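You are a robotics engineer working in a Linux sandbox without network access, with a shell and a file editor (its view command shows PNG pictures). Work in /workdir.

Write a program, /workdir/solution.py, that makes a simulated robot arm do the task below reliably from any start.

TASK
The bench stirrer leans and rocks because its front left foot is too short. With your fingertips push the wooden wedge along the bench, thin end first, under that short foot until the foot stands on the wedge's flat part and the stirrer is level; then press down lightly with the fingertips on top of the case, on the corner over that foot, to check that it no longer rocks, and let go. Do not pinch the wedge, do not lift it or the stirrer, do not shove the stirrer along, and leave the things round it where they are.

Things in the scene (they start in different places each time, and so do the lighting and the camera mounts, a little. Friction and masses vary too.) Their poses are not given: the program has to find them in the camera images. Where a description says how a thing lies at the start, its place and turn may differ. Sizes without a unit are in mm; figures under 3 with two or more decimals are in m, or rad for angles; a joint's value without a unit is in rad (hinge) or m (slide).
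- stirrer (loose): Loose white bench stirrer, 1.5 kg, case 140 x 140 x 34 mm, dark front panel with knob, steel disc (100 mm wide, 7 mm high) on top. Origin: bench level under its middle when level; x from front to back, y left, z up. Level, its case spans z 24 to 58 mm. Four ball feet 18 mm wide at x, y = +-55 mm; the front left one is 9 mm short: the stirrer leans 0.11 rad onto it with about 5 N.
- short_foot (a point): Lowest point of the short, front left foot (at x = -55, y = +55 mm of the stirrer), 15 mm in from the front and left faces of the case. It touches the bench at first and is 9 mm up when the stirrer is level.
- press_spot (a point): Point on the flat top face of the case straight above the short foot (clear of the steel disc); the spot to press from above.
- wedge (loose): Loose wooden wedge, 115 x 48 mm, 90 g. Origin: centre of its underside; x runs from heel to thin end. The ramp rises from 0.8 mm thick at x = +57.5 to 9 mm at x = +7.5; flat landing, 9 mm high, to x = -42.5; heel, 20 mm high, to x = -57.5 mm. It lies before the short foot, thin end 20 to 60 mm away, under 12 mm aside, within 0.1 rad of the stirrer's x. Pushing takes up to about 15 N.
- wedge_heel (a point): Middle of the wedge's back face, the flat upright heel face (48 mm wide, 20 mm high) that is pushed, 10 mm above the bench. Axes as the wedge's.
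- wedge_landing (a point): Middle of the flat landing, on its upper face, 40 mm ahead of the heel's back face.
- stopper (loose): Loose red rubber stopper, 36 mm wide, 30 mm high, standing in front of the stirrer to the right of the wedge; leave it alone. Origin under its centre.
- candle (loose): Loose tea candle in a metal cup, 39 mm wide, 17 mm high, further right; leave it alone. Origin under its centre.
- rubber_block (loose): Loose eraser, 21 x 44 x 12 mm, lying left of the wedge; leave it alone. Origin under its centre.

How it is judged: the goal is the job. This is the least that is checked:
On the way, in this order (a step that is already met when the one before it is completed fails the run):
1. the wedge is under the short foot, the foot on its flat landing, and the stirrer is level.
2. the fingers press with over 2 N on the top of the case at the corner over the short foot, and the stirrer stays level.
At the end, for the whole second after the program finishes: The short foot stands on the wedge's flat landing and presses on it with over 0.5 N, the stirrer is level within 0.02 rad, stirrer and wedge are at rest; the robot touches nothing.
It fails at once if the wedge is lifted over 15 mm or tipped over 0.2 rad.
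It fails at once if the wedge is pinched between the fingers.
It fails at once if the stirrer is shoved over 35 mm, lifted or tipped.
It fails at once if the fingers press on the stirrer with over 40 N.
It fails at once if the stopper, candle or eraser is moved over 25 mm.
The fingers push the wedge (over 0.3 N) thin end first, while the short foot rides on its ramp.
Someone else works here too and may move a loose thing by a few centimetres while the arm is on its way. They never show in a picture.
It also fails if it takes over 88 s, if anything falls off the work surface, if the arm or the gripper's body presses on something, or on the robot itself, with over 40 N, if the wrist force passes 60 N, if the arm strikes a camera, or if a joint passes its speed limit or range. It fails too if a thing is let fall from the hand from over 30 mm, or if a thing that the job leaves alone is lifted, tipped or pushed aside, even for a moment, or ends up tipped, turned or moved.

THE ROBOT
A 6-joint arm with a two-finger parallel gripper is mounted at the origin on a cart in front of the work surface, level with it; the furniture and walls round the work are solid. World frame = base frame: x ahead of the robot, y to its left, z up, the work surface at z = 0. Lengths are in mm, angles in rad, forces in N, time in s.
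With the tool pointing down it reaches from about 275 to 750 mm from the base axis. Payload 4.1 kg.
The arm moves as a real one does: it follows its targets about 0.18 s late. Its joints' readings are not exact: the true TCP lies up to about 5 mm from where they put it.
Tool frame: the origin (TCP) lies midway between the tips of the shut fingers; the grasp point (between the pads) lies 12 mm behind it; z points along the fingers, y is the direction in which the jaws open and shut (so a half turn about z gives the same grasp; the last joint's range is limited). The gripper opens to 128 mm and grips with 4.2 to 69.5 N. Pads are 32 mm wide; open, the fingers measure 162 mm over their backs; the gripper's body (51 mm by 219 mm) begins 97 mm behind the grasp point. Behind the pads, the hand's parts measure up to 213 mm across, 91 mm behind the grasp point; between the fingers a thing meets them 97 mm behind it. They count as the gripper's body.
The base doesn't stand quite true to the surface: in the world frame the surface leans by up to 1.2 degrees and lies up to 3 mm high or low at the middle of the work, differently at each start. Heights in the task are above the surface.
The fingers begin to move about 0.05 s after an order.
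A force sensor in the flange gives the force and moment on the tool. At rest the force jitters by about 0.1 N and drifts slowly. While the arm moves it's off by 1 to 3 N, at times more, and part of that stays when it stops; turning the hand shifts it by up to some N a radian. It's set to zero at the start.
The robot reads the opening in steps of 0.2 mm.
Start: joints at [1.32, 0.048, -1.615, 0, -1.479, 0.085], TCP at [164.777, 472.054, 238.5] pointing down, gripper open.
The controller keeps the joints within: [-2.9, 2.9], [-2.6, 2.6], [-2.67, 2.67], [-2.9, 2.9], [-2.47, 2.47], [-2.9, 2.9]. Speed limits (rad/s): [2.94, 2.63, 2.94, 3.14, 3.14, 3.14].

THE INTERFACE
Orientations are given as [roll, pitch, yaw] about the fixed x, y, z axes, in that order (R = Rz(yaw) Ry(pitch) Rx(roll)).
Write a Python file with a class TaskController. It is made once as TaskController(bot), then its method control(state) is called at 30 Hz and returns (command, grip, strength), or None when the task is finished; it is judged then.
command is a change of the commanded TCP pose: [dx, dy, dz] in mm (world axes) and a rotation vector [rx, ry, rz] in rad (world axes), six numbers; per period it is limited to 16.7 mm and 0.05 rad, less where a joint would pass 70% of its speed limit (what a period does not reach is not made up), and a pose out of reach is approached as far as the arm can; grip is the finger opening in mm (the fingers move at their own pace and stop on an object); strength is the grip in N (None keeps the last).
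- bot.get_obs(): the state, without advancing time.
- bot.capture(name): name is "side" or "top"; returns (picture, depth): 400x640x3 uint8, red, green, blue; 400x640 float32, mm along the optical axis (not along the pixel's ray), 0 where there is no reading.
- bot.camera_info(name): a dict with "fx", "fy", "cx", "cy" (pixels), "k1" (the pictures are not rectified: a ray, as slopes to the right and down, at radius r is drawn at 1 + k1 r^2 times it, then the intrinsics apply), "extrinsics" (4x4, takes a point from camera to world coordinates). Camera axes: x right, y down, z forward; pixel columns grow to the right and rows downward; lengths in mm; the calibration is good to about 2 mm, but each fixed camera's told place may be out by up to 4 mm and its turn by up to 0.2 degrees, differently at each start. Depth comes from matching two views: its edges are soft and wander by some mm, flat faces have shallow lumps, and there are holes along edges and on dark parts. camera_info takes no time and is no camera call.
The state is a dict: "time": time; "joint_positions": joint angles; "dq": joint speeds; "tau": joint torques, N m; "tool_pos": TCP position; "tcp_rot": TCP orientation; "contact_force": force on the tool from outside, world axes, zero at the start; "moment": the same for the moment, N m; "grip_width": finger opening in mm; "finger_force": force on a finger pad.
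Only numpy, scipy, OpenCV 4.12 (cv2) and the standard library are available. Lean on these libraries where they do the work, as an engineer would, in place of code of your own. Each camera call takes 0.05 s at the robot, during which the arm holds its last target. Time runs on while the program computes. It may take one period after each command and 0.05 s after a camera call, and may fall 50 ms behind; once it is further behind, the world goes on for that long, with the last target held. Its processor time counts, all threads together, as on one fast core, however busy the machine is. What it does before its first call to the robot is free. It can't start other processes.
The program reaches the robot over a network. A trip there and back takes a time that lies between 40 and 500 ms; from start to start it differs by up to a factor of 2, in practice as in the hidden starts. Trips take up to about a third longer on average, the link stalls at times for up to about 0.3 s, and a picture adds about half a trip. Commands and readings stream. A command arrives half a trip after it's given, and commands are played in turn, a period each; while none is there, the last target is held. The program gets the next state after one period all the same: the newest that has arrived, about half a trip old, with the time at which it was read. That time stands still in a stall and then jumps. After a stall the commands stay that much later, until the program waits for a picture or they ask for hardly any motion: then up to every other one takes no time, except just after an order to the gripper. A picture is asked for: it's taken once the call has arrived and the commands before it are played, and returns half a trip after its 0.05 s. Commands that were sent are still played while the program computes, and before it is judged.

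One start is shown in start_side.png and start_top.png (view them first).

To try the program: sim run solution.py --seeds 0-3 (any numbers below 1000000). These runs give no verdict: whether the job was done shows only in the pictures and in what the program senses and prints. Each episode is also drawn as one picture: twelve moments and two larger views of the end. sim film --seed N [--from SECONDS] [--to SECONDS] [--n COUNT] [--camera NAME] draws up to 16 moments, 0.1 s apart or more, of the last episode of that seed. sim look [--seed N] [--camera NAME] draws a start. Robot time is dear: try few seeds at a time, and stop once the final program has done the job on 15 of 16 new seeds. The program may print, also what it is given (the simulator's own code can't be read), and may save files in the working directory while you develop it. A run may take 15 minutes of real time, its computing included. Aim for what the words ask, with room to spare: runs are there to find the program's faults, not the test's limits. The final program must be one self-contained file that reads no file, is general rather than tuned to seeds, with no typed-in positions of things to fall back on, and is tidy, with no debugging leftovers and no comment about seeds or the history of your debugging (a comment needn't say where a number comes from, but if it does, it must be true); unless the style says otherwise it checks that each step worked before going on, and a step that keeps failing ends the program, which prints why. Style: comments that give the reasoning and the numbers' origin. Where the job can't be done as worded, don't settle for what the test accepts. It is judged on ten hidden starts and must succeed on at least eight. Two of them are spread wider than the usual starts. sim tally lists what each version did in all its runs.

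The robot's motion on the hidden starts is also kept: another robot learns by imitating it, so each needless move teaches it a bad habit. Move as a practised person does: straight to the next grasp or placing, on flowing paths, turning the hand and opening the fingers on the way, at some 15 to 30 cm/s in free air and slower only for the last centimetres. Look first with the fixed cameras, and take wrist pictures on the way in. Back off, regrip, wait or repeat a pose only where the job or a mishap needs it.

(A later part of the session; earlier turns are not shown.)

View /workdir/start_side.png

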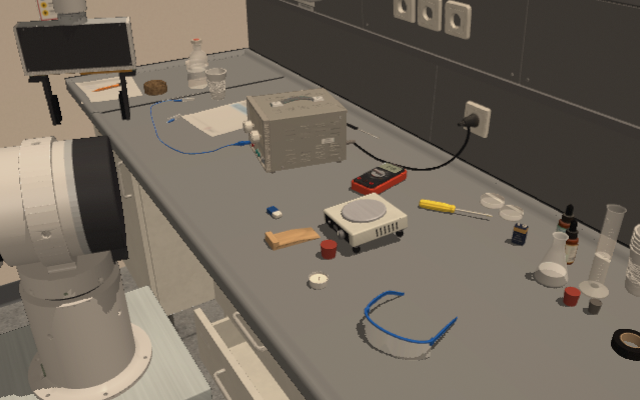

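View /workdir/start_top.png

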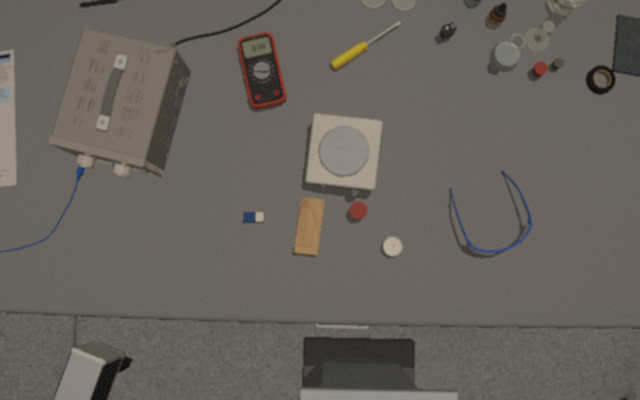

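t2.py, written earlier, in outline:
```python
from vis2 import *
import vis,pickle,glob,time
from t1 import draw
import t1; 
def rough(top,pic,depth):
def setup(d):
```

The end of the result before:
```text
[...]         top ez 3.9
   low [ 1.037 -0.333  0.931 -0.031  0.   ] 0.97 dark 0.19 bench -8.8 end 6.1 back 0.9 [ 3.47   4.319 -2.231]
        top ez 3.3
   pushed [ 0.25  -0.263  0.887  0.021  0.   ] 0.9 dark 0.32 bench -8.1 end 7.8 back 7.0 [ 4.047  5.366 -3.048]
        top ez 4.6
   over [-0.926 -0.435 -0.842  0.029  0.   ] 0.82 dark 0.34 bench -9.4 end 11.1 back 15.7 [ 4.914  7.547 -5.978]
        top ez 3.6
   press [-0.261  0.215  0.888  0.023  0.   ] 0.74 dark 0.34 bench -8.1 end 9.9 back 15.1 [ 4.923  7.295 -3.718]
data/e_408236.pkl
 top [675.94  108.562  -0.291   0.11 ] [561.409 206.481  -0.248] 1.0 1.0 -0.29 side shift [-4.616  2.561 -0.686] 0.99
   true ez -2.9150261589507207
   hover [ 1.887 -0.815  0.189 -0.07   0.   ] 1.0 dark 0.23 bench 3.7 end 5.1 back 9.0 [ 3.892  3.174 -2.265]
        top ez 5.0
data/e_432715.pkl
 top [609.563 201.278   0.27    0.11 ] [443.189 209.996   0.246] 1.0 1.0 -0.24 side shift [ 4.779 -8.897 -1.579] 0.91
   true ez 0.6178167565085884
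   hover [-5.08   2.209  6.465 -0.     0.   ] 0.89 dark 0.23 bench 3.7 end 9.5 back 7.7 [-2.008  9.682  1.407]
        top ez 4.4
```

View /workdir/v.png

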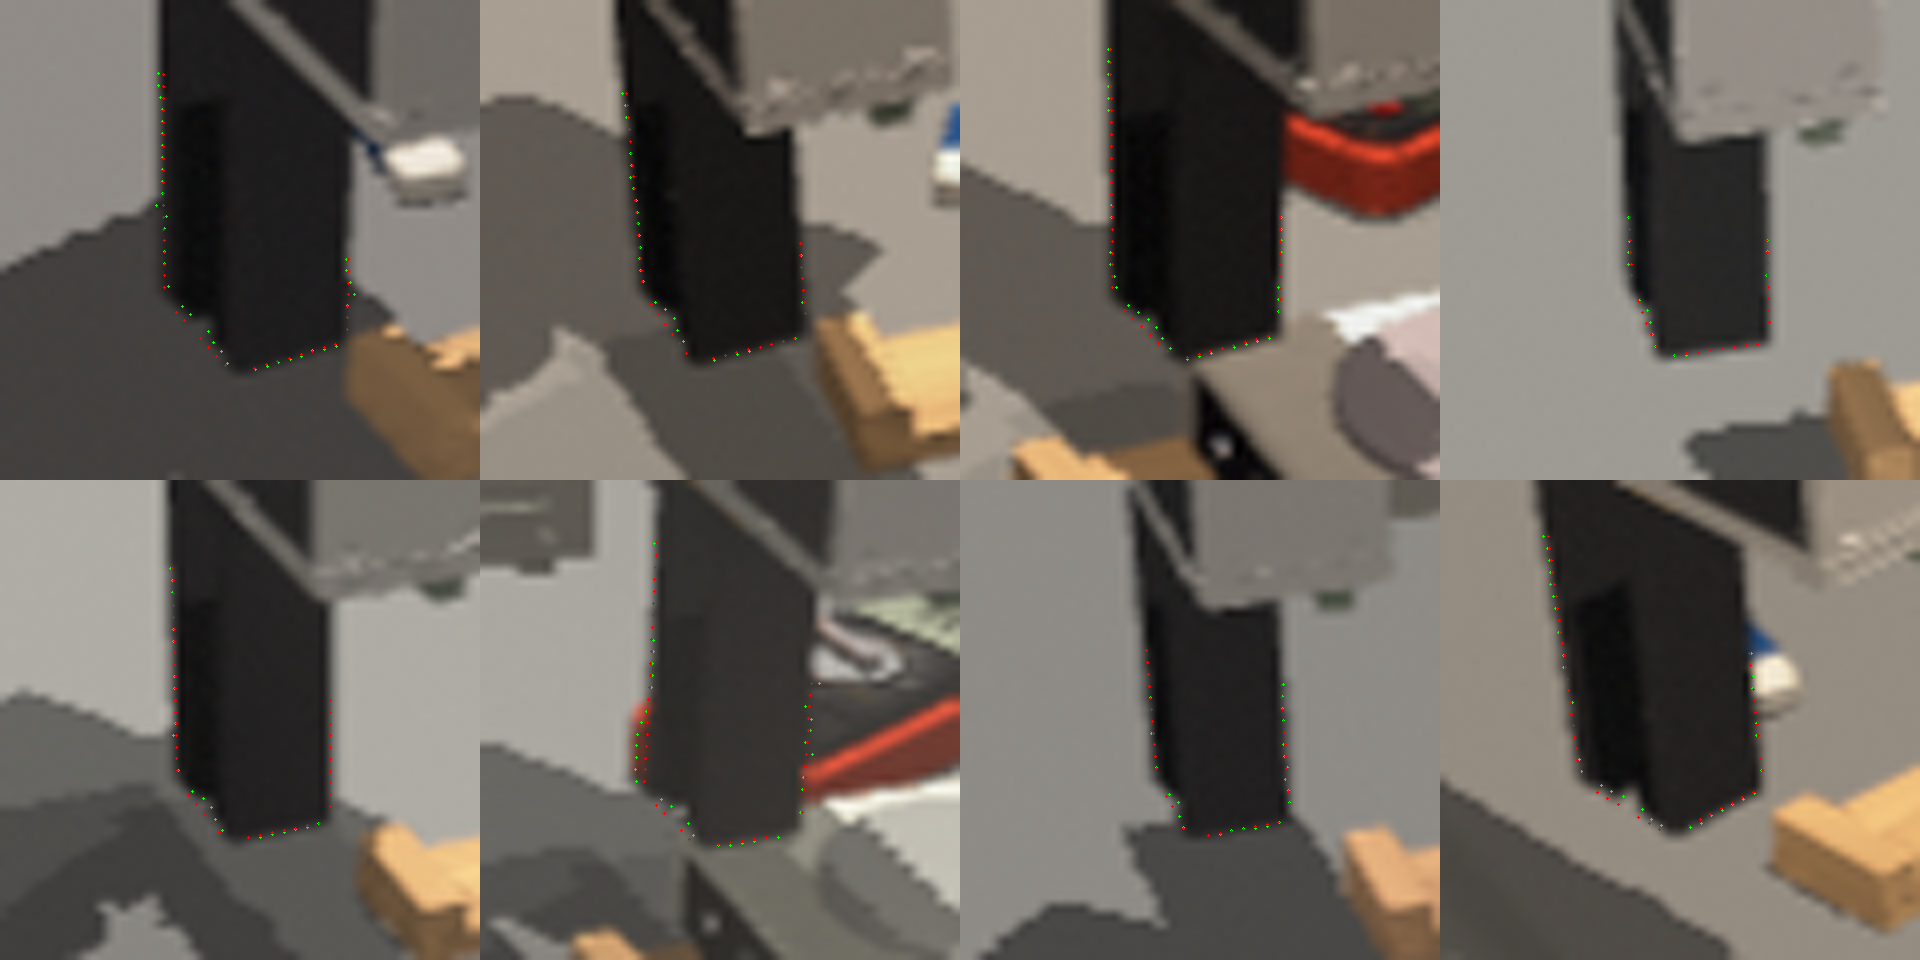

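```bash
cd /workdir; cat > t4.py <<'E'
from t2 import *
ims=[]
for f in sorted(glob.glob('data/e_*.pkl')):
    d=pickle.load(open(f,'rb')); print(f)
    top,side,S,W,R,o=setup(d)
    tag,n,(im,de),st,pos,yaw=d['caps'][3]
    Rt,p=hand(st,R,o)
    P=np.array([[[x,y,211] for y in np.arange(-60,-140,-.2)] for x in np.arange(40,-40,-.2)])@Rt.T+p
    x=sample(im,top.project(P),cv2.INTER_CUBIC)[...,::-1].copy()
    cv2.rectangle(x,(-5,int(14.5*5)),(int(49.5*5),int(65.5*5)),(0,255,0),1)
    for k in range(0,400,25): cv2.line(x,(k,195),(k,205),(0,0,255)); cv2.line(x,(100,k),(110,k),(0,0,255))
    ims.append(x)
    tag,n,(im,de),st,pos,yaw=d['caps'][1]
    Rt,p=hand(d['caps'][1][3],R,o)
    P=np.array([[[0,y,z] for y in np.linspace(120,-120,400)] for z in np.linspace(220,-20,400)])@Rt.T+p
    ims.append(sample(im,side.project(P),cv2.INTER_CUBIC)[...,::-1].copy())
cv2.imwrite('v.png',np.vstack([np.hstack(ims[0:6:2]),np.hstack(ims[6::2]),np.hstack(ims[1:7:2])]))
E
OMP_NUM_THREADS=1 python3 t4.py >/dev/null
```

View /workdir/v.png

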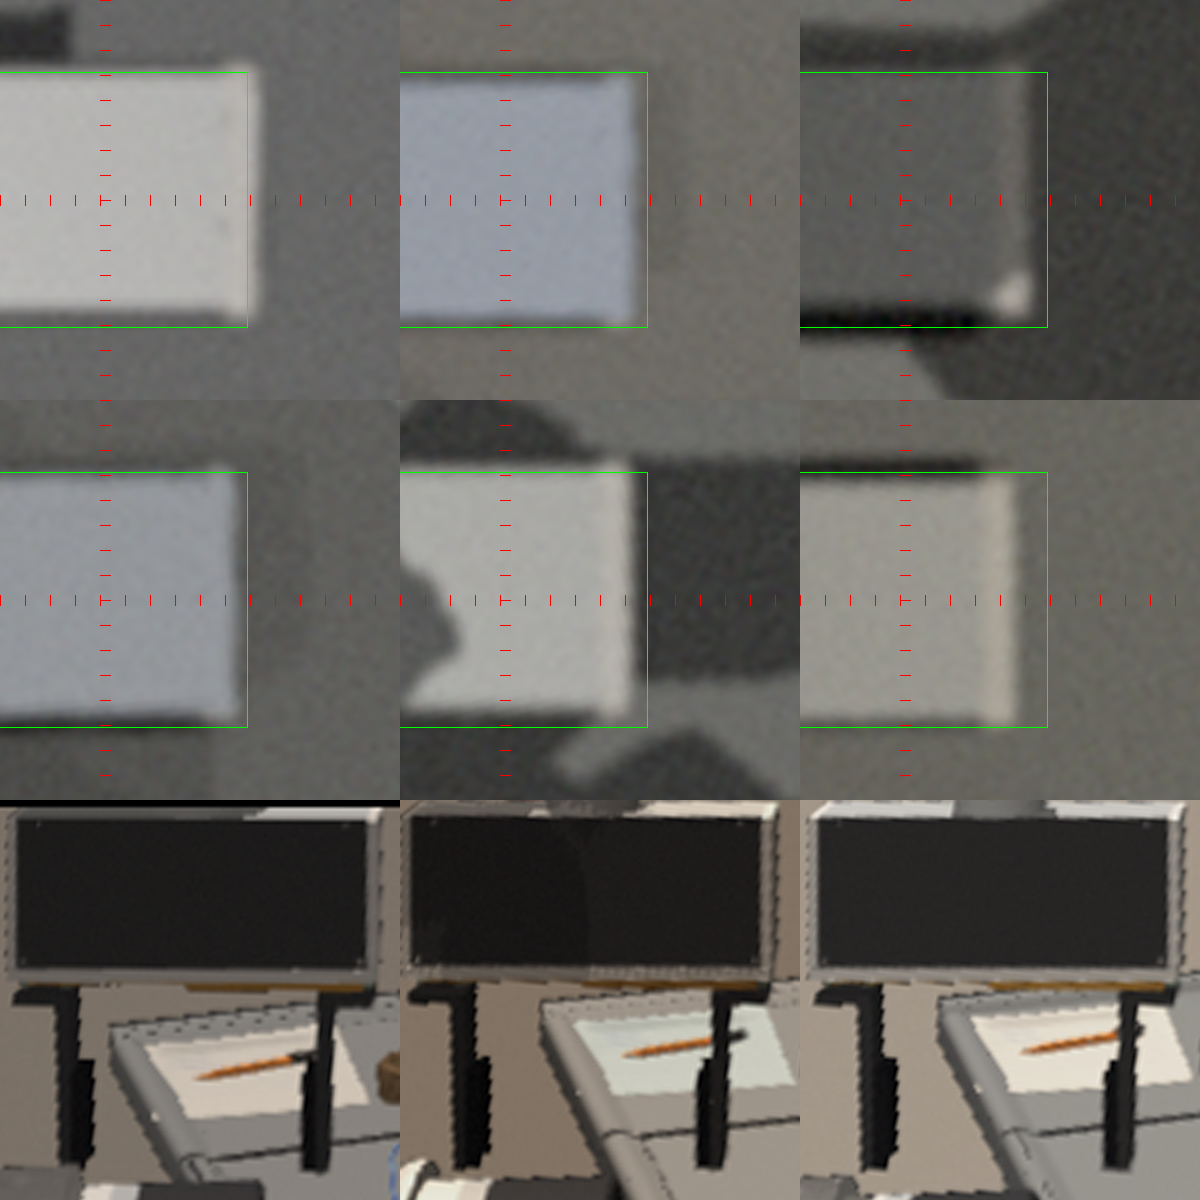

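```bash
cd /workdir; cat > solution.py <<'E'
"""Level a bench stirrer: push a wedge under its short foot, then press on that corner.

1. Both fixed cameras find the stirrer and the wedge while the arm is out of the way.
2. The hand goes to just behind the wedge's heel. A side picture there shows whether
   anything was moved meanwhile, and where the fingertips truly are.
3. The two fingertips, side by side on the heel, push the heel straight at the short foot.
4. On the way to the corner a side picture checks that the foot stands on the landing.
5. The fingertips creep down on to the corner, press, and let go.

Lengths are in mm, angles in rad, forces in N. Poses are in the bench frame: the world
frame tilted so that the bench is z = 0. A wedge pose is (x, y, yaw), a stirrer pose
(x, y, yaw, lean), a hand pose (x, y, z, rotation vector away from "pointing down").
"""
import cv2
import numpy as np
from scipy.optimize import least_squares
from scipy.spatial.transform import Rotation

# ---- Sizes given in the task ----
PERIOD = 1 / 30
CASE_HALF, CASE_BOTTOM, CASE_TOP = 70.0, 24.0, 58.0
FOOT_RADIUS = 9.0
START_LEAN = 0.11
SHORT_FOOT = np.array([-55.0, 55.0, 9.0])
WEDGE_LENGTH, WEDGE_WIDTH = 115.0, 48.0
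HEEL_X, LANDING_END_X = -57.5, 7.5
PAD_HALF_WIDTH = 16.0
BODY_HALF_LENGTH = 109.5

# ---- Sizes measured in pictures ----
TIP_THICKNESS = 12.0     # a finger near its tip
BODY_DEPTH_BIAS = 2.0    # the soft depth map puts the body's narrow end this much too far off

# ---- The push ----
PUSH_OPENING = 12.0      # tips span 36 of the heel's 48 mm: two contacts, so it can be steered
PUSH_HEIGHT = 9.0        # about half way up the 20 mm heel
HOVER_HEIGHT = 40.0      # over the stopper (30 mm), the tallest thing near the wedge
HOVER_GAP = 18.0         # from fingers to heel: leaves the heel in the side camera's sight
# Where along the wedge the foot should end. The landing's middle is -17.5, but friction takes
# the foot along by some mm. The fingers then still stop 20 mm short of the case.
FOOT_GOAL_X = -22.0
JAM_FORCE = 22.0         # pushing takes up to 15 N, and the moving sensor is off by a few more
MAX_PUSHES = 3

# ---- The press ----
PRESS_OPENING = 2.0      # tips together without squeezing each other
# A little outside the spot over the foot: centres the tips between the steel disc and the edges.
PRESS_POINT = np.array([-57.0, 57.0, CASE_TOP])
OVER_GAP = 11.0          # clears the 7 mm disc
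CREEP_GAP = 3.5          # the tips' height is seen to about 1 mm
# Arm and case together give way by only 1 mm for 12 N (measured), and a stop takes hold about
# 0.5 s after the touch. This speed therefore ends in a press of about 10 N.
CREEP_SPEED = 1.4
TOUCH_FORCE = 1.5        # well over the sensor's jitter at creeping speed
PRESS_FORCE = 4.0        # twice what is asked for
PRESS_TIME = 0.8
MAX_SINK = 6.0           # an unsupported corner lies 9 mm lower

# ---- Speeds, mm/s ----
FREE_SPEED, NEAR_SPEED, LOWER_SPEED, PUSH_SPEED = 280.0, 160.0, 80.0, 50.0
ACCELERATION = 600.0
TURN_LEVER = 250.0       # mm of path per rad: keeps turns under the limit of 0.05 rad a period
SETTLE_TIME = 0.27       # the arm follows 0.18 s late

MIN_MATCH = 0.55         # share of an outline that must lie on edges for a fit to be believed
DOWN = Rotation.from_euler("x", np.pi)


class Failure(Exception):
    """The job cannot go on; the text says why."""


# ======================================== Geometry ========================================

def prism(profile, half_width):
    """Corners of an (x, z) profile drawn out to both sides in y."""
    return np.array([[x, y, z] for x, z in profile for y in (-half_width, half_width)], float)


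def box(half_length, half_width, bottom, top):
    return prism([(x, z) for x in (-half_length, half_length) for z in (bottom, top)], half_width)


# The wedge as two convex parts: heel, and ramp with landing.
WEDGE = [prism([(-57.5, 0), (-42.5, 0), (-42.5, 20), (-57.5, 20)], 24),
         prism([(-57.5, 0), (57.5, 0), (57.5, 0.8), (7.5, 9), (-57.5, 9)], 24)]
CASE = box(CASE_HALF, CASE_HALF, CASE_BOTTOM, CASE_TOP)
# The case's edges are rounded, so in pictures its bright top ends a little inside and below them.
LID = [prism([(-68.8, 56.3), (68.8, 56.3)], 68.8)]
# What the hand may hide, with some mm to spare; z runs up from the fingertips.
FINGERS_COVER, BODY_COVER = box(20, 26, -4, 110), box(30, 114, 100, 215)


def rot_z(angle):
    c, s = np.cos(angle), np.sin(angle)
    return np.array([[c, -s, 0.0], [s, c, 0.0], [0.0, 0.0, 1.0]])


def wrap(angle):
    return (angle + np.pi) % (2 * np.pi) - np.pi


def on_wedge(pose, points):
    """Bench coordinates of points given in the wedge's frame."""
    return np.asarray(points) @ rot_z(pose[2]).T + [pose[0], pose[1], 0.0]


def on_stirrer(pose, points):
    """The same for the stirrer, which leans about the line through its other two feet's centres."""
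    lean = cv2.Rodrigues(pose[3] * np.array([-1.0, -1.0, 0.0]) / np.sqrt(2))[0]
    pivot = np.array([0.0, 0.0, FOOT_RADIUS])
    return on_wedge(pose, (points - pivot) @ lean.T + pivot)


def on_hand(pose, points):
    """The same for the hand: x across the pads, y along the jaws, z up from the tips."""
    return points @ cv2.Rodrigues(pose[3:])[0].T + pose[:3]


def hand_pose(position, yaw):
    return np.r_[position, 0.0, 0.0, yaw]


def foot_on_wedge(stirrer, wedge):
    """The short foot's (x, y) in the wedge's frame."""
    return ((on_stirrer(stirrer, SHORT_FOOT) - [*wedge[:2], 0.0]) @ rot_z(wedge[2]))[:2]


def grid(span, step):
    ticks = np.arange(-span, span + step / 2, step)
    return np.array([[x, y, 0.0] for x in ticks for y in ticks])


# ========================================= Vision =========================================

class Camera:
    def __init__(self, info):
        self.focal = np.array([info["fx"], info["fy"]])
        self.centre = np.array([info["cx"], info["cy"]])
        self.k1 = info["k1"]
        pose = np.array(info["extrinsics"], float)
        self.axes, self.place = pose[:3, :3], pose[:3, 3]

    def project(self, points):
        local = (points - self.place) @ self.axes
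        ray = local[..., :2] / local[..., 2:]
        return ray * (1 + self.k1 * (ray ** 2).sum(-1, keepdims=True)) * self.focal + self.centre

    def rays(self, pixels):
        """Directions through the pixels, of unit length along the optical axis."""
        drawn = ((pixels - self.centre) / self.focal).reshape(-1, 1, 2)
        ray = cv2.undistortPoints(drawn, np.eye(3), np.array([self.k1, 0, 0, 0])).reshape(-1, 2)
        return np.c_[ray, np.ones(len(ray))] @ self.axes.T

    def depth_excess(self, depth, points):
        """Depth read less depth expected, for those points that have a reading."""
        read = sample(depth, self.project(points), cv2.INTER_NEAREST)
        return (read - (points - self.place) @ self.axes[:, 2])[read > 0]


def sample(image, pixels, method=cv2.INTER_LINEAR):
    where = pixels.astype(np.float32).reshape(-1, pixels.shape[-2], 2)
    return cv2.remap(image, where, None, method).reshape(pixels.shape[:-1] + image.shape[2:])


def balance(picture, bench_pixels):
    """Colours relative to the bench's, which takes out the light's strength and tint."""
    rgb = picture.astype(np.float32)
    return rgb / np.median(sample(rgb, bench_pixels), axis=0)


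def brightness(rgb):
    return rgb.mean(axis=2)


def woodiness(rgb):
    """High on wood; near zero on the bench, shadows, fingers and the red stopper."""
    return rgb[..., 1] - rgb[..., 2]


def survey_bench(camera, depth):
    """The bench's upward normal, some pixels of bare bench, and every pixel's height above it."""
    half = depth[::2, ::2]
    pixels = 2.0 * np.argwhere(half > 0)[:, ::-1]
    points = camera.place + camera.rays(pixels) * half[half > 0, None]
    terms = np.c_[points[:, :2], np.ones(len(points))]
    radius = np.hypot(points[:, 0], points[:, 1])
    near = (abs(points[:, 2]) < 25) & (radius > 275) & (radius < 900)
    if near.sum() < 1000:
        raise Failure("the top camera does not see the bench")
    plane = np.array([0.0, 0.0, np.median(points[near, 2])])
    for tolerance in (15, 8, 6, 5, 5):    # closes in on the depth noise, shedding the clutter
        bare = near & (abs(points[:, 2] - terms @ plane) < tolerance)
        plane = np.linalg.lstsq(terms[bare], points[bare, 2], rcond=None)[0]
    height = np.zeros(half.shape, np.float32)
    height[half > 0] = points[:, 2] - terms @ plane
    height = cv2.resize(cv2.medianBlur(height, 3), depth.shape[::-1])
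    return np.array([-plane[0], -plane[1], 1.0]), pixels[bare][::10], height


def best_rectangle(camera, mask, z, size, name):
    """Centre and long side's direction of the blob that is most like a rectangle of this size."""
    mask = cv2.morphologyEx(mask.astype(np.uint8), cv2.MORPH_OPEN, np.ones((5, 5), np.uint8))
    best_misfit, best = 0.25 * sum(size), None
    for contour in cv2.findContours(mask, cv2.RETR_EXTERNAL, cv2.CHAIN_APPROX_SIMPLE)[0]:
        rays = camera.rays(contour[:, 0].astype(float))
        points = camera.place + rays * (z - camera.place[2]) / rays[:, 2:]
        centre, (a, b), degrees = cv2.minAreaRect(points[:, :2].astype(np.float32))
        misfit = abs(max(a, b) - size[0]) + abs(min(a, b) - size[1])
        if misfit < best_misfit:
            best_misfit, best = misfit, (np.array(centre), np.radians(degrees + 90 * (b > a)))
    if best is None:
        raise Failure(f"the {name} is not in the top picture")
    return best


def rough_poses(camera, rgb, height):
    """Stirrer and wedge to within some mm: a tall bright square and a low wooden oblong."""
    case = (height > 36) & (height < 85) & (brightness(rgb) > 1)
    case_xy, case_yaw = best_rectangle(camera, case, CASE_TOP, (2 * CASE_HALF,) * 2, "stirrer")
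    smooth = cv2.GaussianBlur(rgb, (3, 3), 0)
    wood = (smooth[..., 1] > 1.22 * smooth[..., 2]) & (height < 30)
    # The wedge is only looked for round the stirrer: it starts about 190 mm from its middle.
    around = np.zeros(wood.shape, np.uint8)
    corners = camera.project(grid(300, 300) + [*case_xy, 0.0])
    cv2.fillConvexPoly(around, corners[hull(corners)].astype(np.int32), 1)
    xy, yaw = best_rectangle(camera, wood & (around > 0), 9.0, (WEDGE_LENGTH, WEDGE_WIDTH), "wedge")
    # The thin end points at the stirrer, and the wedge's direction tells which side is the front.
    if (case_xy - xy) @ [np.cos(yaw), np.sin(yaw)] < 0:
        yaw += np.pi
    yaw = wrap(yaw)
    stirrer = np.r_[0.0, 0.0, yaw + wrap(4 * (case_yaw - yaw)) / 4, START_LEAN]
    stirrer[:2] = case_xy - on_stirrer(stirrer, np.array([0.0, 0.0, CASE_TOP]))[:2]
    return stirrer, np.r_[xy, yaw]


def hull(pixels):
    return cv2.convexHull(pixels.astype(np.float32), returnPoints=False).ravel()


def outside(pixels, corners):
    """How far the pixels lie outside the corners' convex hull (negative inside)."""
    ring = corners[hull(corners)]
    side = np.roll(ring, -1, axis=0) - ring
    normal = np.c_[side[:, 1], -side[:, 0]] / np.linalg.norm(side, axis=1, keepdims=True)
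    return (pixels @ normal.T - (ring * normal).sum(1)).max(1)


class Outline:
    """A shape's outline in an image whose values drop by at least `step` on leaving the shape.

    `parts` are convex, `place(pose, points)` puts them on the bench, `covers` are convex things
    in front. Edges give poses to about 1 mm, where the depth maps are off by several.
    """

    def __init__(self, camera, image, parts, place, covers=(), step=0.06):
        self.camera, self.image, self.parts, self.place = camera, image, parts, place
        self.covers = [camera.project(cover) for cover in covers]
        self.step = step

    def pixels(self, pose, points):
        return self.camera.project(self.place(pose, points))

    def trace(self, pose):
        """Visible points of the outline, their pixels, and the outward normals there."""
        shapes = [self.pixels(pose, part) for part in self.parts]
        points, normals = [], []
        for part, shape in zip(self.parts, shapes):
            ring = hull(shape)
            for i, j in zip(ring, np.roll(ring, -1)):
                du, dv = shape[j] - shape[i]
                length = np.hypot(du, dv)
                for along in np.arange(1.5, length - 1.4, 1.5):
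                    points.append(part[i] + along / length * (part[j] - part[i]))
                    normals.append([dv / length, -du / length])
        points, normals = np.array(points), np.array(normals)
        pixels = self.pixels(pose, points)
        keep = np.all([outside(pixels + 1.5 * normals, shape) > 0.7 for shape in shapes]
                      + [outside(pixels, cover) > 2.5 for cover in self.covers], axis=0)
        if keep.sum() < 8:
            raise Failure("a thing that has to be seen is hidden")
        return points[keep], pixels[keep], normals[keep]

    def search(self, pose, shifts, turns=(0.0,)):
        """The shift and the turn (added to pose[2]) that put most of the outline on edges."""
        smooth = cv2.GaussianBlur(self.image, (0, 0), 1.0)
        slope = np.dstack([cv2.Sobel(smooth, -1, 1, 0), cv2.Sobel(smooth, -1, 0, 1)]) / 8
        for cover in self.covers:
            cv2.fillConvexPoly(slope, np.round(cover[hull(cover)]).astype(np.int32), (0, 0))
        points, _, normals = (values[::2] for values in self.trace(pose))
        middle = self.place(pose, points).mean(0)
        moves = self.camera.project(middle + shifts) - self.camera.project(middle)
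        scores = []
        for turn in turns:
            turned = pose.copy()
            turned[2] += turn
            found = sample(slope, self.pixels(turned, points) + moves[:, None])
            drop = np.maximum(-np.einsum("spk,pk->sp", found, normals.astype(np.float32)), 0)
            scores.append((drop / (drop + self.step)).mean(1))    # faint edges count too
        turn, shift = np.unravel_index(np.argmax(scores), np.shape(scores))
        return shifts[shift], turns[turn]

    def measure(self, pose, reach):
        """Outline points with an edge within `reach` pixels: points, edges, normals, number tried."""
        points, pixels, normals = self.trace(pose)
        along = np.arange(-reach - 1, reach + 1.01, 0.25)
        profile = sample(self.image, pixels[:, None] + along[:, None] * normals[:, None])
        profile = cv2.GaussianBlur(profile, (7, 1), 1.5)
        drop = profile[:, :-8] - profile[:, 8:]    # across two pixels
        best = drop.argmax(1)
        good = (drop.max(1) > self.step) & (best > 0) & (best < drop.shape[1] - 1)
        edges = pixels + along[4:-4][best, None] * normals
        return points[good], edges[good], normals[good], len(points)


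def fit(name, outlines, pose, spread, prior=None, reaches=(3, 2, 1.5)):
    """The pose that lays the outlines on their edges, held loosely (`spread`) to the prior."""
    prior = pose if prior is None else prior

    def misses(trial, seen):
        return np.concatenate([((outline.pixels(trial, points) - edges) * normals).sum(1)
                               for outline, (points, edges, normals, _) in zip(outlines, seen)])

    for reach in reaches:
        seen = [outline.measure(pose, reach) for outline in outlines]
        # An edge is good to about half a pixel; the robust loss drops those of shadows and clutter.
        pose = least_squares(lambda trial: np.r_[misses(trial, seen), 0.5 * (trial - prior) / spread],
                             pose, x_scale=spread, loss="cauchy", f_scale=0.7, ftol=1e-3, max_nfev=8).x
    match = (abs(misses(pose, seen)) < 1).sum() / sum(tried for *_, tried in seen)
    if match < MIN_MATCH:
        raise Failure(f"only {match:.0%} of the outline of the {name} was found")
    return pose


def follow(name, outline, pose, span):
    """A thing's pose, given that it lies within `span` mm and 0.3 rad of `pose`."""
    shift, turn = outline.search(pose, grid(span, 3.0), np.linspace(-0.3, 0.3, 9))
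    pose = pose.copy()
    pose[:3] += [shift[0], shift[1], turn]
    return fit(name, [outline], pose, np.array([10.0, 10.0, 0.1, 0.1])[:len(pose)])


class Scene:
    """The bench frame and the poses of stirrer and wedge, kept up to date from pictures."""

    def __init__(self, top, top_shot, side, side_shot):
        normal, bench_pixels, height = survey_bench(top, top_shot[1])
        rgb = balance(top_shot[0], bench_pixels)
        stirrer, wedge = rough_poses(top, rgb, height)

        # Depth gives the bench's slope well, but its height worse than the 3 mm the task promises.
        self.tilt = Rotation.align_vectors([normal], [[0.0, 0.0, 1.0]])[0]
        self.middle = np.r_[(stirrer[:2] + wedge[:2]) / 2, 0.0]
        for camera in (top, side):
            camera.axes = self.tilt.inv().as_matrix() @ camera.axes
            camera.place = self.from_world(camera.place)

        # From above the lean does not show, so it is held at the given value.
        self.stirrer = fit("stirrer", [Outline(top, brightness(rgb), LID, on_stirrer)],
                           stirrer, np.array([10.0, 10.0, 0.1, 0.001]), reaches=(5, 3, 1.5))
        case = on_stirrer(self.stirrer, CASE)
        self.wedge = fit("wedge", [Outline(top, woodiness(rgb), WEDGE, on_wedge, [case])],
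                         wedge, np.array([10.0, 10.0, 0.1]), reaches=(5, 3, 1.5))

        # Later the arm hides the work from above, so the side camera is shifted to agree with
        # the top one. What difference remains in the stirrer's pose is kept as a correction.
        self.side = side
        rgb = self.side_colours(side_shot[0])
        outlines = [Outline(side, brightness(rgb), LID, lambda e, p: on_stirrer(self.stirrer, p) + e),
                    Outline(side, woodiness(rgb), WEDGE, lambda e, p: on_wedge(self.wedge, p) + e, [case])]
        shift, _ = outlines[0].search(np.zeros(3), grid(36, 3.0))
        side.place = side.place - fit("work", outlines, shift, np.full(3, 3.0), prior=np.zeros(3))
        self.stirrer_bias = fit("stirrer", [Outline(side, brightness(rgb), LID, on_stirrer)],
                                self.stirrer, np.array([10.0, 10.0, 0.1, 0.1])) - self.stirrer

    def from_world(self, point):
        return self.tilt.inv().apply(point - self.middle) + self.middle

    def side_colours(self, picture):
        return balance(picture, self.side.project(self.middle + grid(180, 20)))

    def update(self, picture, hand, span):
        """Find stirrer and wedge again, within `span` mm of where they are thought to be."""
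        rgb = self.side_colours(picture)
        covers = [on_hand(hand, FINGERS_COVER), on_hand(hand, BODY_COVER)]
        lid = Outline(self.side, brightness(rgb), LID, on_stirrer, covers)
        stirrer = follow("stirrer", lid, self.stirrer + self.stirrer_bias, span) - self.stirrer_bias
        wood = Outline(self.side, woodiness(rgb), WEDGE, on_wedge, covers + [on_stirrer(stirrer, CASE)])
        self.stirrer, self.wedge = stirrer, follow("wedge", wood, self.wedge, span)

    def hand_error(self, picture, depth, hand, opening):
        """How far the fingertips lie from the pose `hand` that the joints report.

        Camera, joints and bench height are each off by some mm; this measures their sum.
        """
        camera = self.side
        grey = brightness(self.side_colours(picture))
        fingers = [box(PAD_HALF_WIDTH, opening / 2 + TIP_THICKNESS, 0, 100)]

        def outline(image, step):
            return Outline(camera, image, fingers, lambda e, p: on_hand(hand, p) + e,
                           [on_hand(hand, BODY_COVER)], step)

        # Across the line of sight: the black fingers' outline. Cutting the brightness off just
        # above theirs keeps the search from taking the edge of a shadow for it.
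        black = np.median(sample(grey, camera.project(on_hand(hand, box(5, 5, 20, 35)))))
        error, _ = outline(-np.minimum(grey, black + 0.2), 0.04).search(
            np.zeros(3), grid(18, 1.5) @ camera.axes.T)
        error = fit("fingers", [outline(-np.log(grey + 0.05), 0.12)], error, np.full(3, 4.0),
                    prior=np.zeros(3), reaches=(2, 1.5))

        # Along it: the depth of the body's pale near end, against that of the bench round about.
        end_y = np.copysign(BODY_HALF_LENGTH, (camera.place - hand[:3]) @ rot_z(hand[5])[:, 1])
        end = np.array([[x, end_y, z] for x in range(-14, 15, 2) for z in range(125, 185, 2)])
        body = camera.depth_excess(depth, on_hand(hand, end) + error)
        bench = camera.depth_excess(depth, self.middle + grid(250, 8))
        if len(body) < len(end) / 4:
            raise Failure("the hand gives no depth reading")
        level = np.median(bench)
        for tolerance in (15, 10, 8):
            level = bench[abs(bench - level) < tolerance].mean()
        sight = (hand[:3] - camera.place) / np.linalg.norm(hand[:3] - camera.place)
        error = error + sight * (np.median(body) - level - BODY_DEPTH_BIAS)
        if np.linalg.norm(error) > 20:    # more than all the stated tolerances together
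            raise Failure("the fingers are not seen where the joints put them")
        return error


# ========================================= Motion =========================================

def plan_path(start, legs):
    """Hand poses, one a period, along straight legs joined by rounded corners.

    A leg is (end pose, speed, distance from its end at which the turn into the next one begins).
    """
    corners = [start] + [pose for pose, _, _ in legs]
    t = np.linspace(0, 1, 25)[1:, None]
    poses, limits = [start[None]], [[0.0]]
    for k, (corner, speed, radius) in enumerate(legs):
        neighbours = (corners[k], corners[min(k + 2, len(legs))])
        enter, leave = (corner + (other - corner)
                        * min(0.5, radius / max(np.linalg.norm((other - corner)[:3]), 1e-6))
                        for other in neighbours)
        poses.append(poses[-1][-1] + t * (enter - poses[-1][-1]))
        poses.append((1 - t) ** 2 * enter + 2 * t * (1 - t) * corner + t ** 2 * leave)
        next_speed = legs[min(k + 1, len(legs) - 1)][1]
        limits += [np.full(len(t), speed), speed + t[:, 0] * (next_speed - speed)]
    poses, speeds = np.vstack(poses), np.concatenate(limits)

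    steps = np.diff(poses, axis=0)
    lengths = np.maximum(np.linalg.norm(steps[:, :3], axis=1),
                         TURN_LEVER * np.linalg.norm(steps[:, 3:], axis=1))
    distinct = np.r_[True, lengths > 1e-6]
    poses, speeds, lengths = poses[distinct], speeds[distinct], lengths[distinct[1:]]
    if len(lengths) < 2:
        return poses[-1:]
    speeds[-1] = 0.0
    for k in range(len(lengths)):
        speeds[k + 1] = min(speeds[k + 1], np.sqrt(speeds[k] ** 2 + 2 * ACCELERATION * lengths[k]))
    for k in reversed(range(len(lengths))):
        speeds[k] = min(speeds[k], np.sqrt(speeds[k + 1] ** 2 + 2 * ACCELERATION * lengths[k]))
    times = np.r_[0.0, np.cumsum(2 * lengths / (speeds[:-1] + speeds[1:]))]

    # A moving average over five periods takes the jerks out of the speed changes.
    ticks = np.arange(-3 * PERIOD, times[-1] + 5 * PERIOD, PERIOD)
    return np.column_stack([np.convolve(np.interp(ticks, times, column), np.ones(5) / 5, "valid")
                            for column in poses.T])


class TaskController:
    """The job is a generator that yields one command a period."""

    def __init__(self, bot):
        self.bot = bot
        self.state = bot.get_obs()
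        self.stalled_for = 0
        self.opening = self.state["grip_width"]
        self.scene = None
        self.target = None          # the commanded hand pose, as the joints would report it
        self.error = np.zeros(6)    # true hand pose less the reported one
        self.job = self.run()

    def control(self, state):
        self.stalled_for = self.stalled_for + 1 if state["time"] == self.state["time"] else 0
        self.state = state
        command = next(self.job, None)
        return None if command is None else (command, self.opening, None)

    # ---- The job ----

    def run(self):
        try:
            self.scene = self.look(lambda: Scene(
                Camera(self.bot.camera_info("top")), self.bot.capture("top"),
                Camera(self.bot.camera_info("side")), self.bot.capture("side")))
            self.target = self.reported_pose()
            yield from self.approach()
            yield from self.level_stirrer()
            yield from self.press()
            yield from self.let_go()
            self.look(lambda: self.look_at_work(span=15))
            if not self.is_shimmed():
                raise Failure("after the press, " + self.describe())
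            print("Done:", self.describe())
        except Failure as failure:
            print("Stopped:", failure)
            if self.target is not None and self.target[2] + self.error[2] < CASE_TOP + OVER_GAP:
                yield from self.let_go()

    def approach(self):
        """Swing to just behind and above the heel, and look again from there."""
        self.opening = PUSH_OPENING
        hover = self.behind_heel(HOVER_GAP, HOVER_HEIGHT)
        # Staying a little high until late brings the tips down on to the spot, not across to it.
        bend = hover + 0.2 * (self.target - hover)
        bend[2] += 30.0
        yield from self.move([(bend, FREE_SPEED, 150.0), (hover, FREE_SPEED, 0.0)])
        yield from self.hold(SETTLE_TIME)
        self.look(self.look_at_hand_and_work)

    def level_stirrer(self):
        """Push, rise to the corner and check from there; push on if the wedge is not far enough in."""
        for _ in range(MAX_PUSHES):
            yield from self.push()
            yield from self.rise_to_corner()
            self.look(lambda: self.look_at_work(span=36))
            if self.is_shimmed():
                return
            print("Not level yet:", self.describe())
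        raise Failure(f"the stirrer is not level after {MAX_PUSHES} pushes")

    def push(self):
        """Come down behind the heel and drive it straight at the short foot.

        The foot's friction then acts through the middle of the heel and cannot turn the wedge
        away, and the fingers turn it on to that line early, before the foot weighs on it.
        """
        scene = self.scene
        foot_x, foot_y = foot_on_wedge(scene.stirrer, scene.wedge)
        turn = np.arctan2(foot_y, foot_x - HEEL_X)
        travel = np.hypot(foot_y, foot_x - HEEL_X) - (FOOT_GOAL_X - HEEL_X)
        if travel < 3 or abs(turn) > 0.6:
            raise Failure("pushing on the heel cannot help: " + self.describe())
        yaw = scene.wedge[2] + turn
        heel = on_wedge(scene.wedge, [HEEL_X, 0.0, PUSH_HEIGHT])

        def pushed(distance):
            return hand_pose(heel + (distance - PAD_HALF_WIDTH) * rot_z(yaw)[:, 0], yaw)

        legs = [(self.behind_heel(12.0, PUSH_HEIGHT), LOWER_SPEED, 10.0),
                (self.behind_heel(0.0, PUSH_HEIGHT), PUSH_SPEED, 2.0),
                (pushed(min(30.0, travel / 2)), PUSH_SPEED, 5.0),
                (pushed(travel), PUSH_SPEED, 0.0)]
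        # After a first push, or if the wedge was moved, get behind the heel before coming down.
        here = self.target + self.error
        above = self.behind_heel(HOVER_GAP, here[2])
        if np.linalg.norm((above - here)[:2]) > 12:
            legs.insert(0, (above, NEAR_SPEED, 12.0))

        self.opening = PUSH_OPENING
        rest = self.state["contact_force"]
        if not (yield from self.move(
                legs, lambda: np.linalg.norm(self.state["contact_force"] - rest) > JAM_FORCE)):
            print("The push met too much force.")
            # The commands are ahead of the readings: go back to where the force was felt.
            yield from self.move([(self.reported_pose() + self.error, NEAR_SPEED, 0.0)])

        # What the next picture should show, as a starting point for finding it.
        hand = self.target + self.error
        scene.wedge = np.r_[on_hand(hand, np.array([PAD_HALF_WIDTH - HEEL_X, 0.0, 0.0]))[:2], hand[5]]
        scene.stirrer[3] = 0.0

    def rise_to_corner(self):
        """Draw back off the heel, so as not to rub it upwards, and arc over to the corner."""
        self.opening = PRESS_OPENING
        over = self.above_corner(OVER_GAP)
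        back = self.target + self.error
        back[:3] -= 8.0 * rot_z(back[5])[:, 0]
        crest = back.copy()
        crest[2] = over[2] + 8.0
        yield from self.move([(back, LOWER_SPEED, 6.0), (crest, NEAR_SPEED, 30.0), (over, NEAR_SPEED, 0.0)])
        yield from self.hold(SETTLE_TIME)

    def press(self):
        """Creep down on to the corner; a stirrer that no longer rocks pushes back at once."""
        rest = self.state["contact_force"][2]
        yield from self.move([(self.above_corner(CREEP_GAP), 30.0, 0.0)])
        forces = [0.0] * 3
        pressed_for = 0.0
        while pressed_for < PRESS_TIME:
            forces = forces[1:] + [self.state["contact_force"][2] - rest]
            force = np.mean(forces)
            if self.target[2] + self.error[2] < CASE_TOP - MAX_SINK:
                raise Failure("the corner gives way under the fingers")
            speed = 0.0
            if self.stalled_for < 2:    # never go on, nor count, on stale readings
                pressed_for = pressed_for + PERIOD if force > PRESS_FORCE else 0.0
                if force <= PRESS_FORCE:
                    speed = CREEP_SPEED if force < TOUCH_FORCE else CREEP_SPEED / 4
            yield self.step_to(self.target - [0.0, 0.0, speed * PERIOD, 0.0, 0.0, 0.0])
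        height = self.reported_pose()[2] + self.error[2]
        print(f"The corner bears {force:.1f} N at a height of {height:.1f} mm.")

    def let_go(self):
        clear = self.target + self.error
        clear[2] = CASE_TOP + 45.0
        yield from self.move([(clear, NEAR_SPEED, 0.0)])
        yield from self.hold(SETTLE_TIME)

    # ---- Places and checks ----

    def behind_heel(self, gap, height):
        wedge = self.scene.wedge
        return hand_pose(on_wedge(wedge, [HEEL_X - PAD_HALF_WIDTH - gap, 0.0, height]), wedge[2])

    def above_corner(self, gap):
        """Over the level stirrer's corner; the hand keeps its turn, as any will do for pressing."""
        level = np.r_[self.scene.stirrer[:3], 0.0]
        return hand_pose(on_stirrer(level, PRESS_POINT + [0.0, 0.0, gap]), self.target[5])

    def is_shimmed(self):
        """The foot is clearly on the landing and the lean, seen to about 0.015 rad, is gone."""
        x, y = foot_on_wedge(self.scene.stirrer, self.scene.wedge)
        return (HEEL_X < x < LANDING_END_X - 7 and abs(y) < WEDGE_WIDTH / 2 - 1
                and abs(self.scene.stirrer[3]) < 0.04)

    def describe(self):
        x, y = foot_on_wedge(self.scene.stirrer, self.scene.wedge)
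        return (f"the foot is at x = {x:.1f}, y = {y:.1f} mm of the wedge "
                f"and the stirrer leans {self.scene.stirrer[3]:.3f} rad")

    # ---- Looking ----

    @staticmethod
    def look(looking):
        """Depth holes and noise differ between pictures, so a look that fails is taken once more."""
        try:
            return looking()
        except Failure as failure:
            print("Looking again:", failure)
            return looking()

    def side_shot(self):
        shot = self.bot.capture("side")
        self.state = self.bot.get_obs()
        return shot

    def look_at_hand_and_work(self):
        picture, depth = self.side_shot()
        hand = self.reported_pose()
        self.error[:3] = self.scene.hand_error(picture, depth, hand, self.state["grip_width"])
        self.scene.update(picture, hand + self.error, span=60)    # "a few centimetres", amply

    def look_at_work(self, span):
        picture, _ = self.side_shot()
        self.scene.update(picture, self.reported_pose() + self.error, span)

    # ---- Moving ----

    def reported_pose(self):
        turn = self.scene.tilt.inv() * Rotation.from_euler("xyz", self.state["tcp_rot"]) * DOWN
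        return np.r_[self.scene.from_world(self.state["tool_pos"]), turn.as_rotvec()]

    def step_to(self, target):
        """The command, in world axes, that takes the commanded pose to `target`."""
        turn = Rotation.from_rotvec(target[3:]) * Rotation.from_rotvec(self.target[3:]).inv()
        command = self.scene.tilt.apply([(target - self.target)[:3], turn.as_rotvec()]).ravel()
        self.target = target
        return command

    def move(self, legs, stop=lambda: False):
        """Follow the legs (true poses); returns False if `stop` cut the move short."""
        for pose in plan_path(self.target + self.error, legs):
            if stop():
                return False
            yield self.step_to(pose - self.error)
        return True

    @staticmethod
    def hold(duration):
        for _ in range(round(duration / PERIOD)):
            yield np.zeros(6)
E
cat > devtail.py <<'E'

import pickle as _pk, time as _tm
np.set_printoptions(precision=2,suppress=True,linewidth=170,legacy='1.25')
_fit=fit; _M=[]
_Base=TaskController
class _Bot:
    def __init__(s,bot,d): s.b=bot; s.d=d
    def get_obs(s): return s.b.get_obs()
    def camera_info(s,n): return s.b.camera_info(n)
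    def capture(s,n):
        a=s.b.capture(n); s.d['caps'].append((n,a,s.b.get_obs())); return a
class TaskController(_Base):
    def __init__(s,bot):
        s.d={'caps':[],'log':[],'info':{n:bot.camera_info(n) for n in('top','side')}}
        s.name='%d'%int(s.d['info']['top']['extrinsics'][0][3]*1000); print('id',s.name)
        super().__init__(_Bot(bot,s.d))
    def save(s): _pk.dump(s.d,open('/workdir/data/r_%s.pkl'%s.name,'wb'))
    def look(s,f):
        sc=s.scene; old=None if sc is None else (sc.stirrer.copy(),sc.wedge.copy())
        try: r=super().look(f)
        finally: s.save()
        sc=sc or r
        if old is None: print('S',sc.stirrer,'W',sc.wedge,'foot',foot_on_wedge(sc.stirrer,sc.wedge))
        else: print('t %.1f'%s.state['time'],'dS',sc.stirrer-old[0],'dW',sc.wedge-old[1],'foot',foot_on_wedge(sc.stirrer,sc.wedge),'err',s.error[:3])
        return r
    def control(s,st):
        r=super().control(st); s.d['log'].append((st,None if s.target is None else s.target.copy(),s.error.copy()))
        if r is None: s.save()
        return r
E
cat > mk.sh <<'E'
cat solution.py devtail.py > dev.py
E
sh mk.sh; cat > t5.py <<'E'
from solution import *
import pickle,glob,time
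np.set_printoptions(precision=2,suppress=True,linewidth=170,legacy='1.25')
truth={'408236':([470.2,229.8,3.98],0),'432715':([352.25,187.7,2.59],0),'389615':([502.7,93.8,-.94],0),'382420':([383.5,21.2,-5.87],0),'386103':([585.4,83.3,55.82],58),'399025':([659.8,132.3,60.35],58)}
for f in sorted(glob.glob('data/e_*.pkl')):
    d=pickle.load(open(f,'rb')); c=d['caps']; t=time.process_time()
    sc=Scene(Camera(d['info']['top']),c[0][2],Camera(d['info']['side']),c[1][2]); t1=time.process_time()
    T=TaskController.__new__(TaskController); T.scene=sc; T.state=c[2][3]; h=T.reported_pose()
    e=sc.hand_error(*c[2][2],h,10); S,W=sc.stirrer,sc.wedge; sc.update(c[2][2][0],h+np.r_[e,0,0,0],60)
    tp,tz=truth[f[7:13]]
    print(e,round(tz-sc.from_world(np.array(tp))[2],2),sc.stirrer-S,sc.wedge-W,sc.stirrer_bias,round(t1-t,2),round(time.process_time()-t1,2))
p=plan_path(np.r_[165,472,238,0,0,1.2],[(np.r_[330,200,110,0,0,.2],280,150),(np.r_[380,100,40,0,0,0],280,0)])
print(np.linalg.norm(np.diff(p[:,:3],axis=0),axis=1)*30,p[0],p[-1])
E
OMP_NUM_THREADS=1 python3 t5.py
```

```text
[ 1.07 -0.72  1.44] 2.94 [ 0.03  0.    0.   -0.  ] [-0.09  1.29  0.01] [-1.36 -1.24  0.    0.01] 0.13 0.15
[-1.58  0.61  3.19] 2.49 [-0.02  0.02  0.   -0.  ] [-0.33  1.4   0.02] [-0.87 -0.57  0.02 -0.01] 0.14 0.15
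[3.92 2.28 1.47] 1.55 [ 0.05 -0.13  0.   -0.  ] [0.28 0.77 0.02] [-0.91 -0.21  0.01  0.  ] 0.12 0.13
[ 2.96  4.81 -3.59] -1.63 [-0.04  0.08  0.   -0.  ] [0.16 1.23 0.01] [-1.04 -0.44  0.01 -0.01] 0.11 0.14
[ 3.38  1.65 -2.34] -2.89 [ 0.05 -0.03  0.   -0.  ] [0.43 0.96 0.02] [-1.17 -0.04  0.01 -0.01] 0.12 0.12
[-2.46  7.96  0.51] 0.55 [-0.11 -0.01 -0.   -0.  ] [0.15 1.34 0.01] [-1.2  -1.57  0.01  0.01] 0.13 0.15
[ 19.64  29.46  39.29  50.35  64.24  78.52  99.6  123.53 150.   167.98 189.89 208.95 229.19 247.48 261.79 271.77 277.82 279.83 280.   280.   280.   280.   280.   280.
 280.   280.   280.   280.   280.   280.   280.   280.   280.   280.   280.   280.   279.99 279.99 279.99 279.99 279.99 279.99 279.98 279.98 279.98 279.97 279.96 279.94
 279.92 279.78 277.05 270.35 259.63 244.88 226.23 206.2  186.17 166.28 146.16 125.97 106.15  82.66  63.06  46.63  29.59  16.17  10.43   4.69] [165.16 471.74 237.88   0.     0.     1.2 ] [380. 100.  40.   0.   0.   0.]
```

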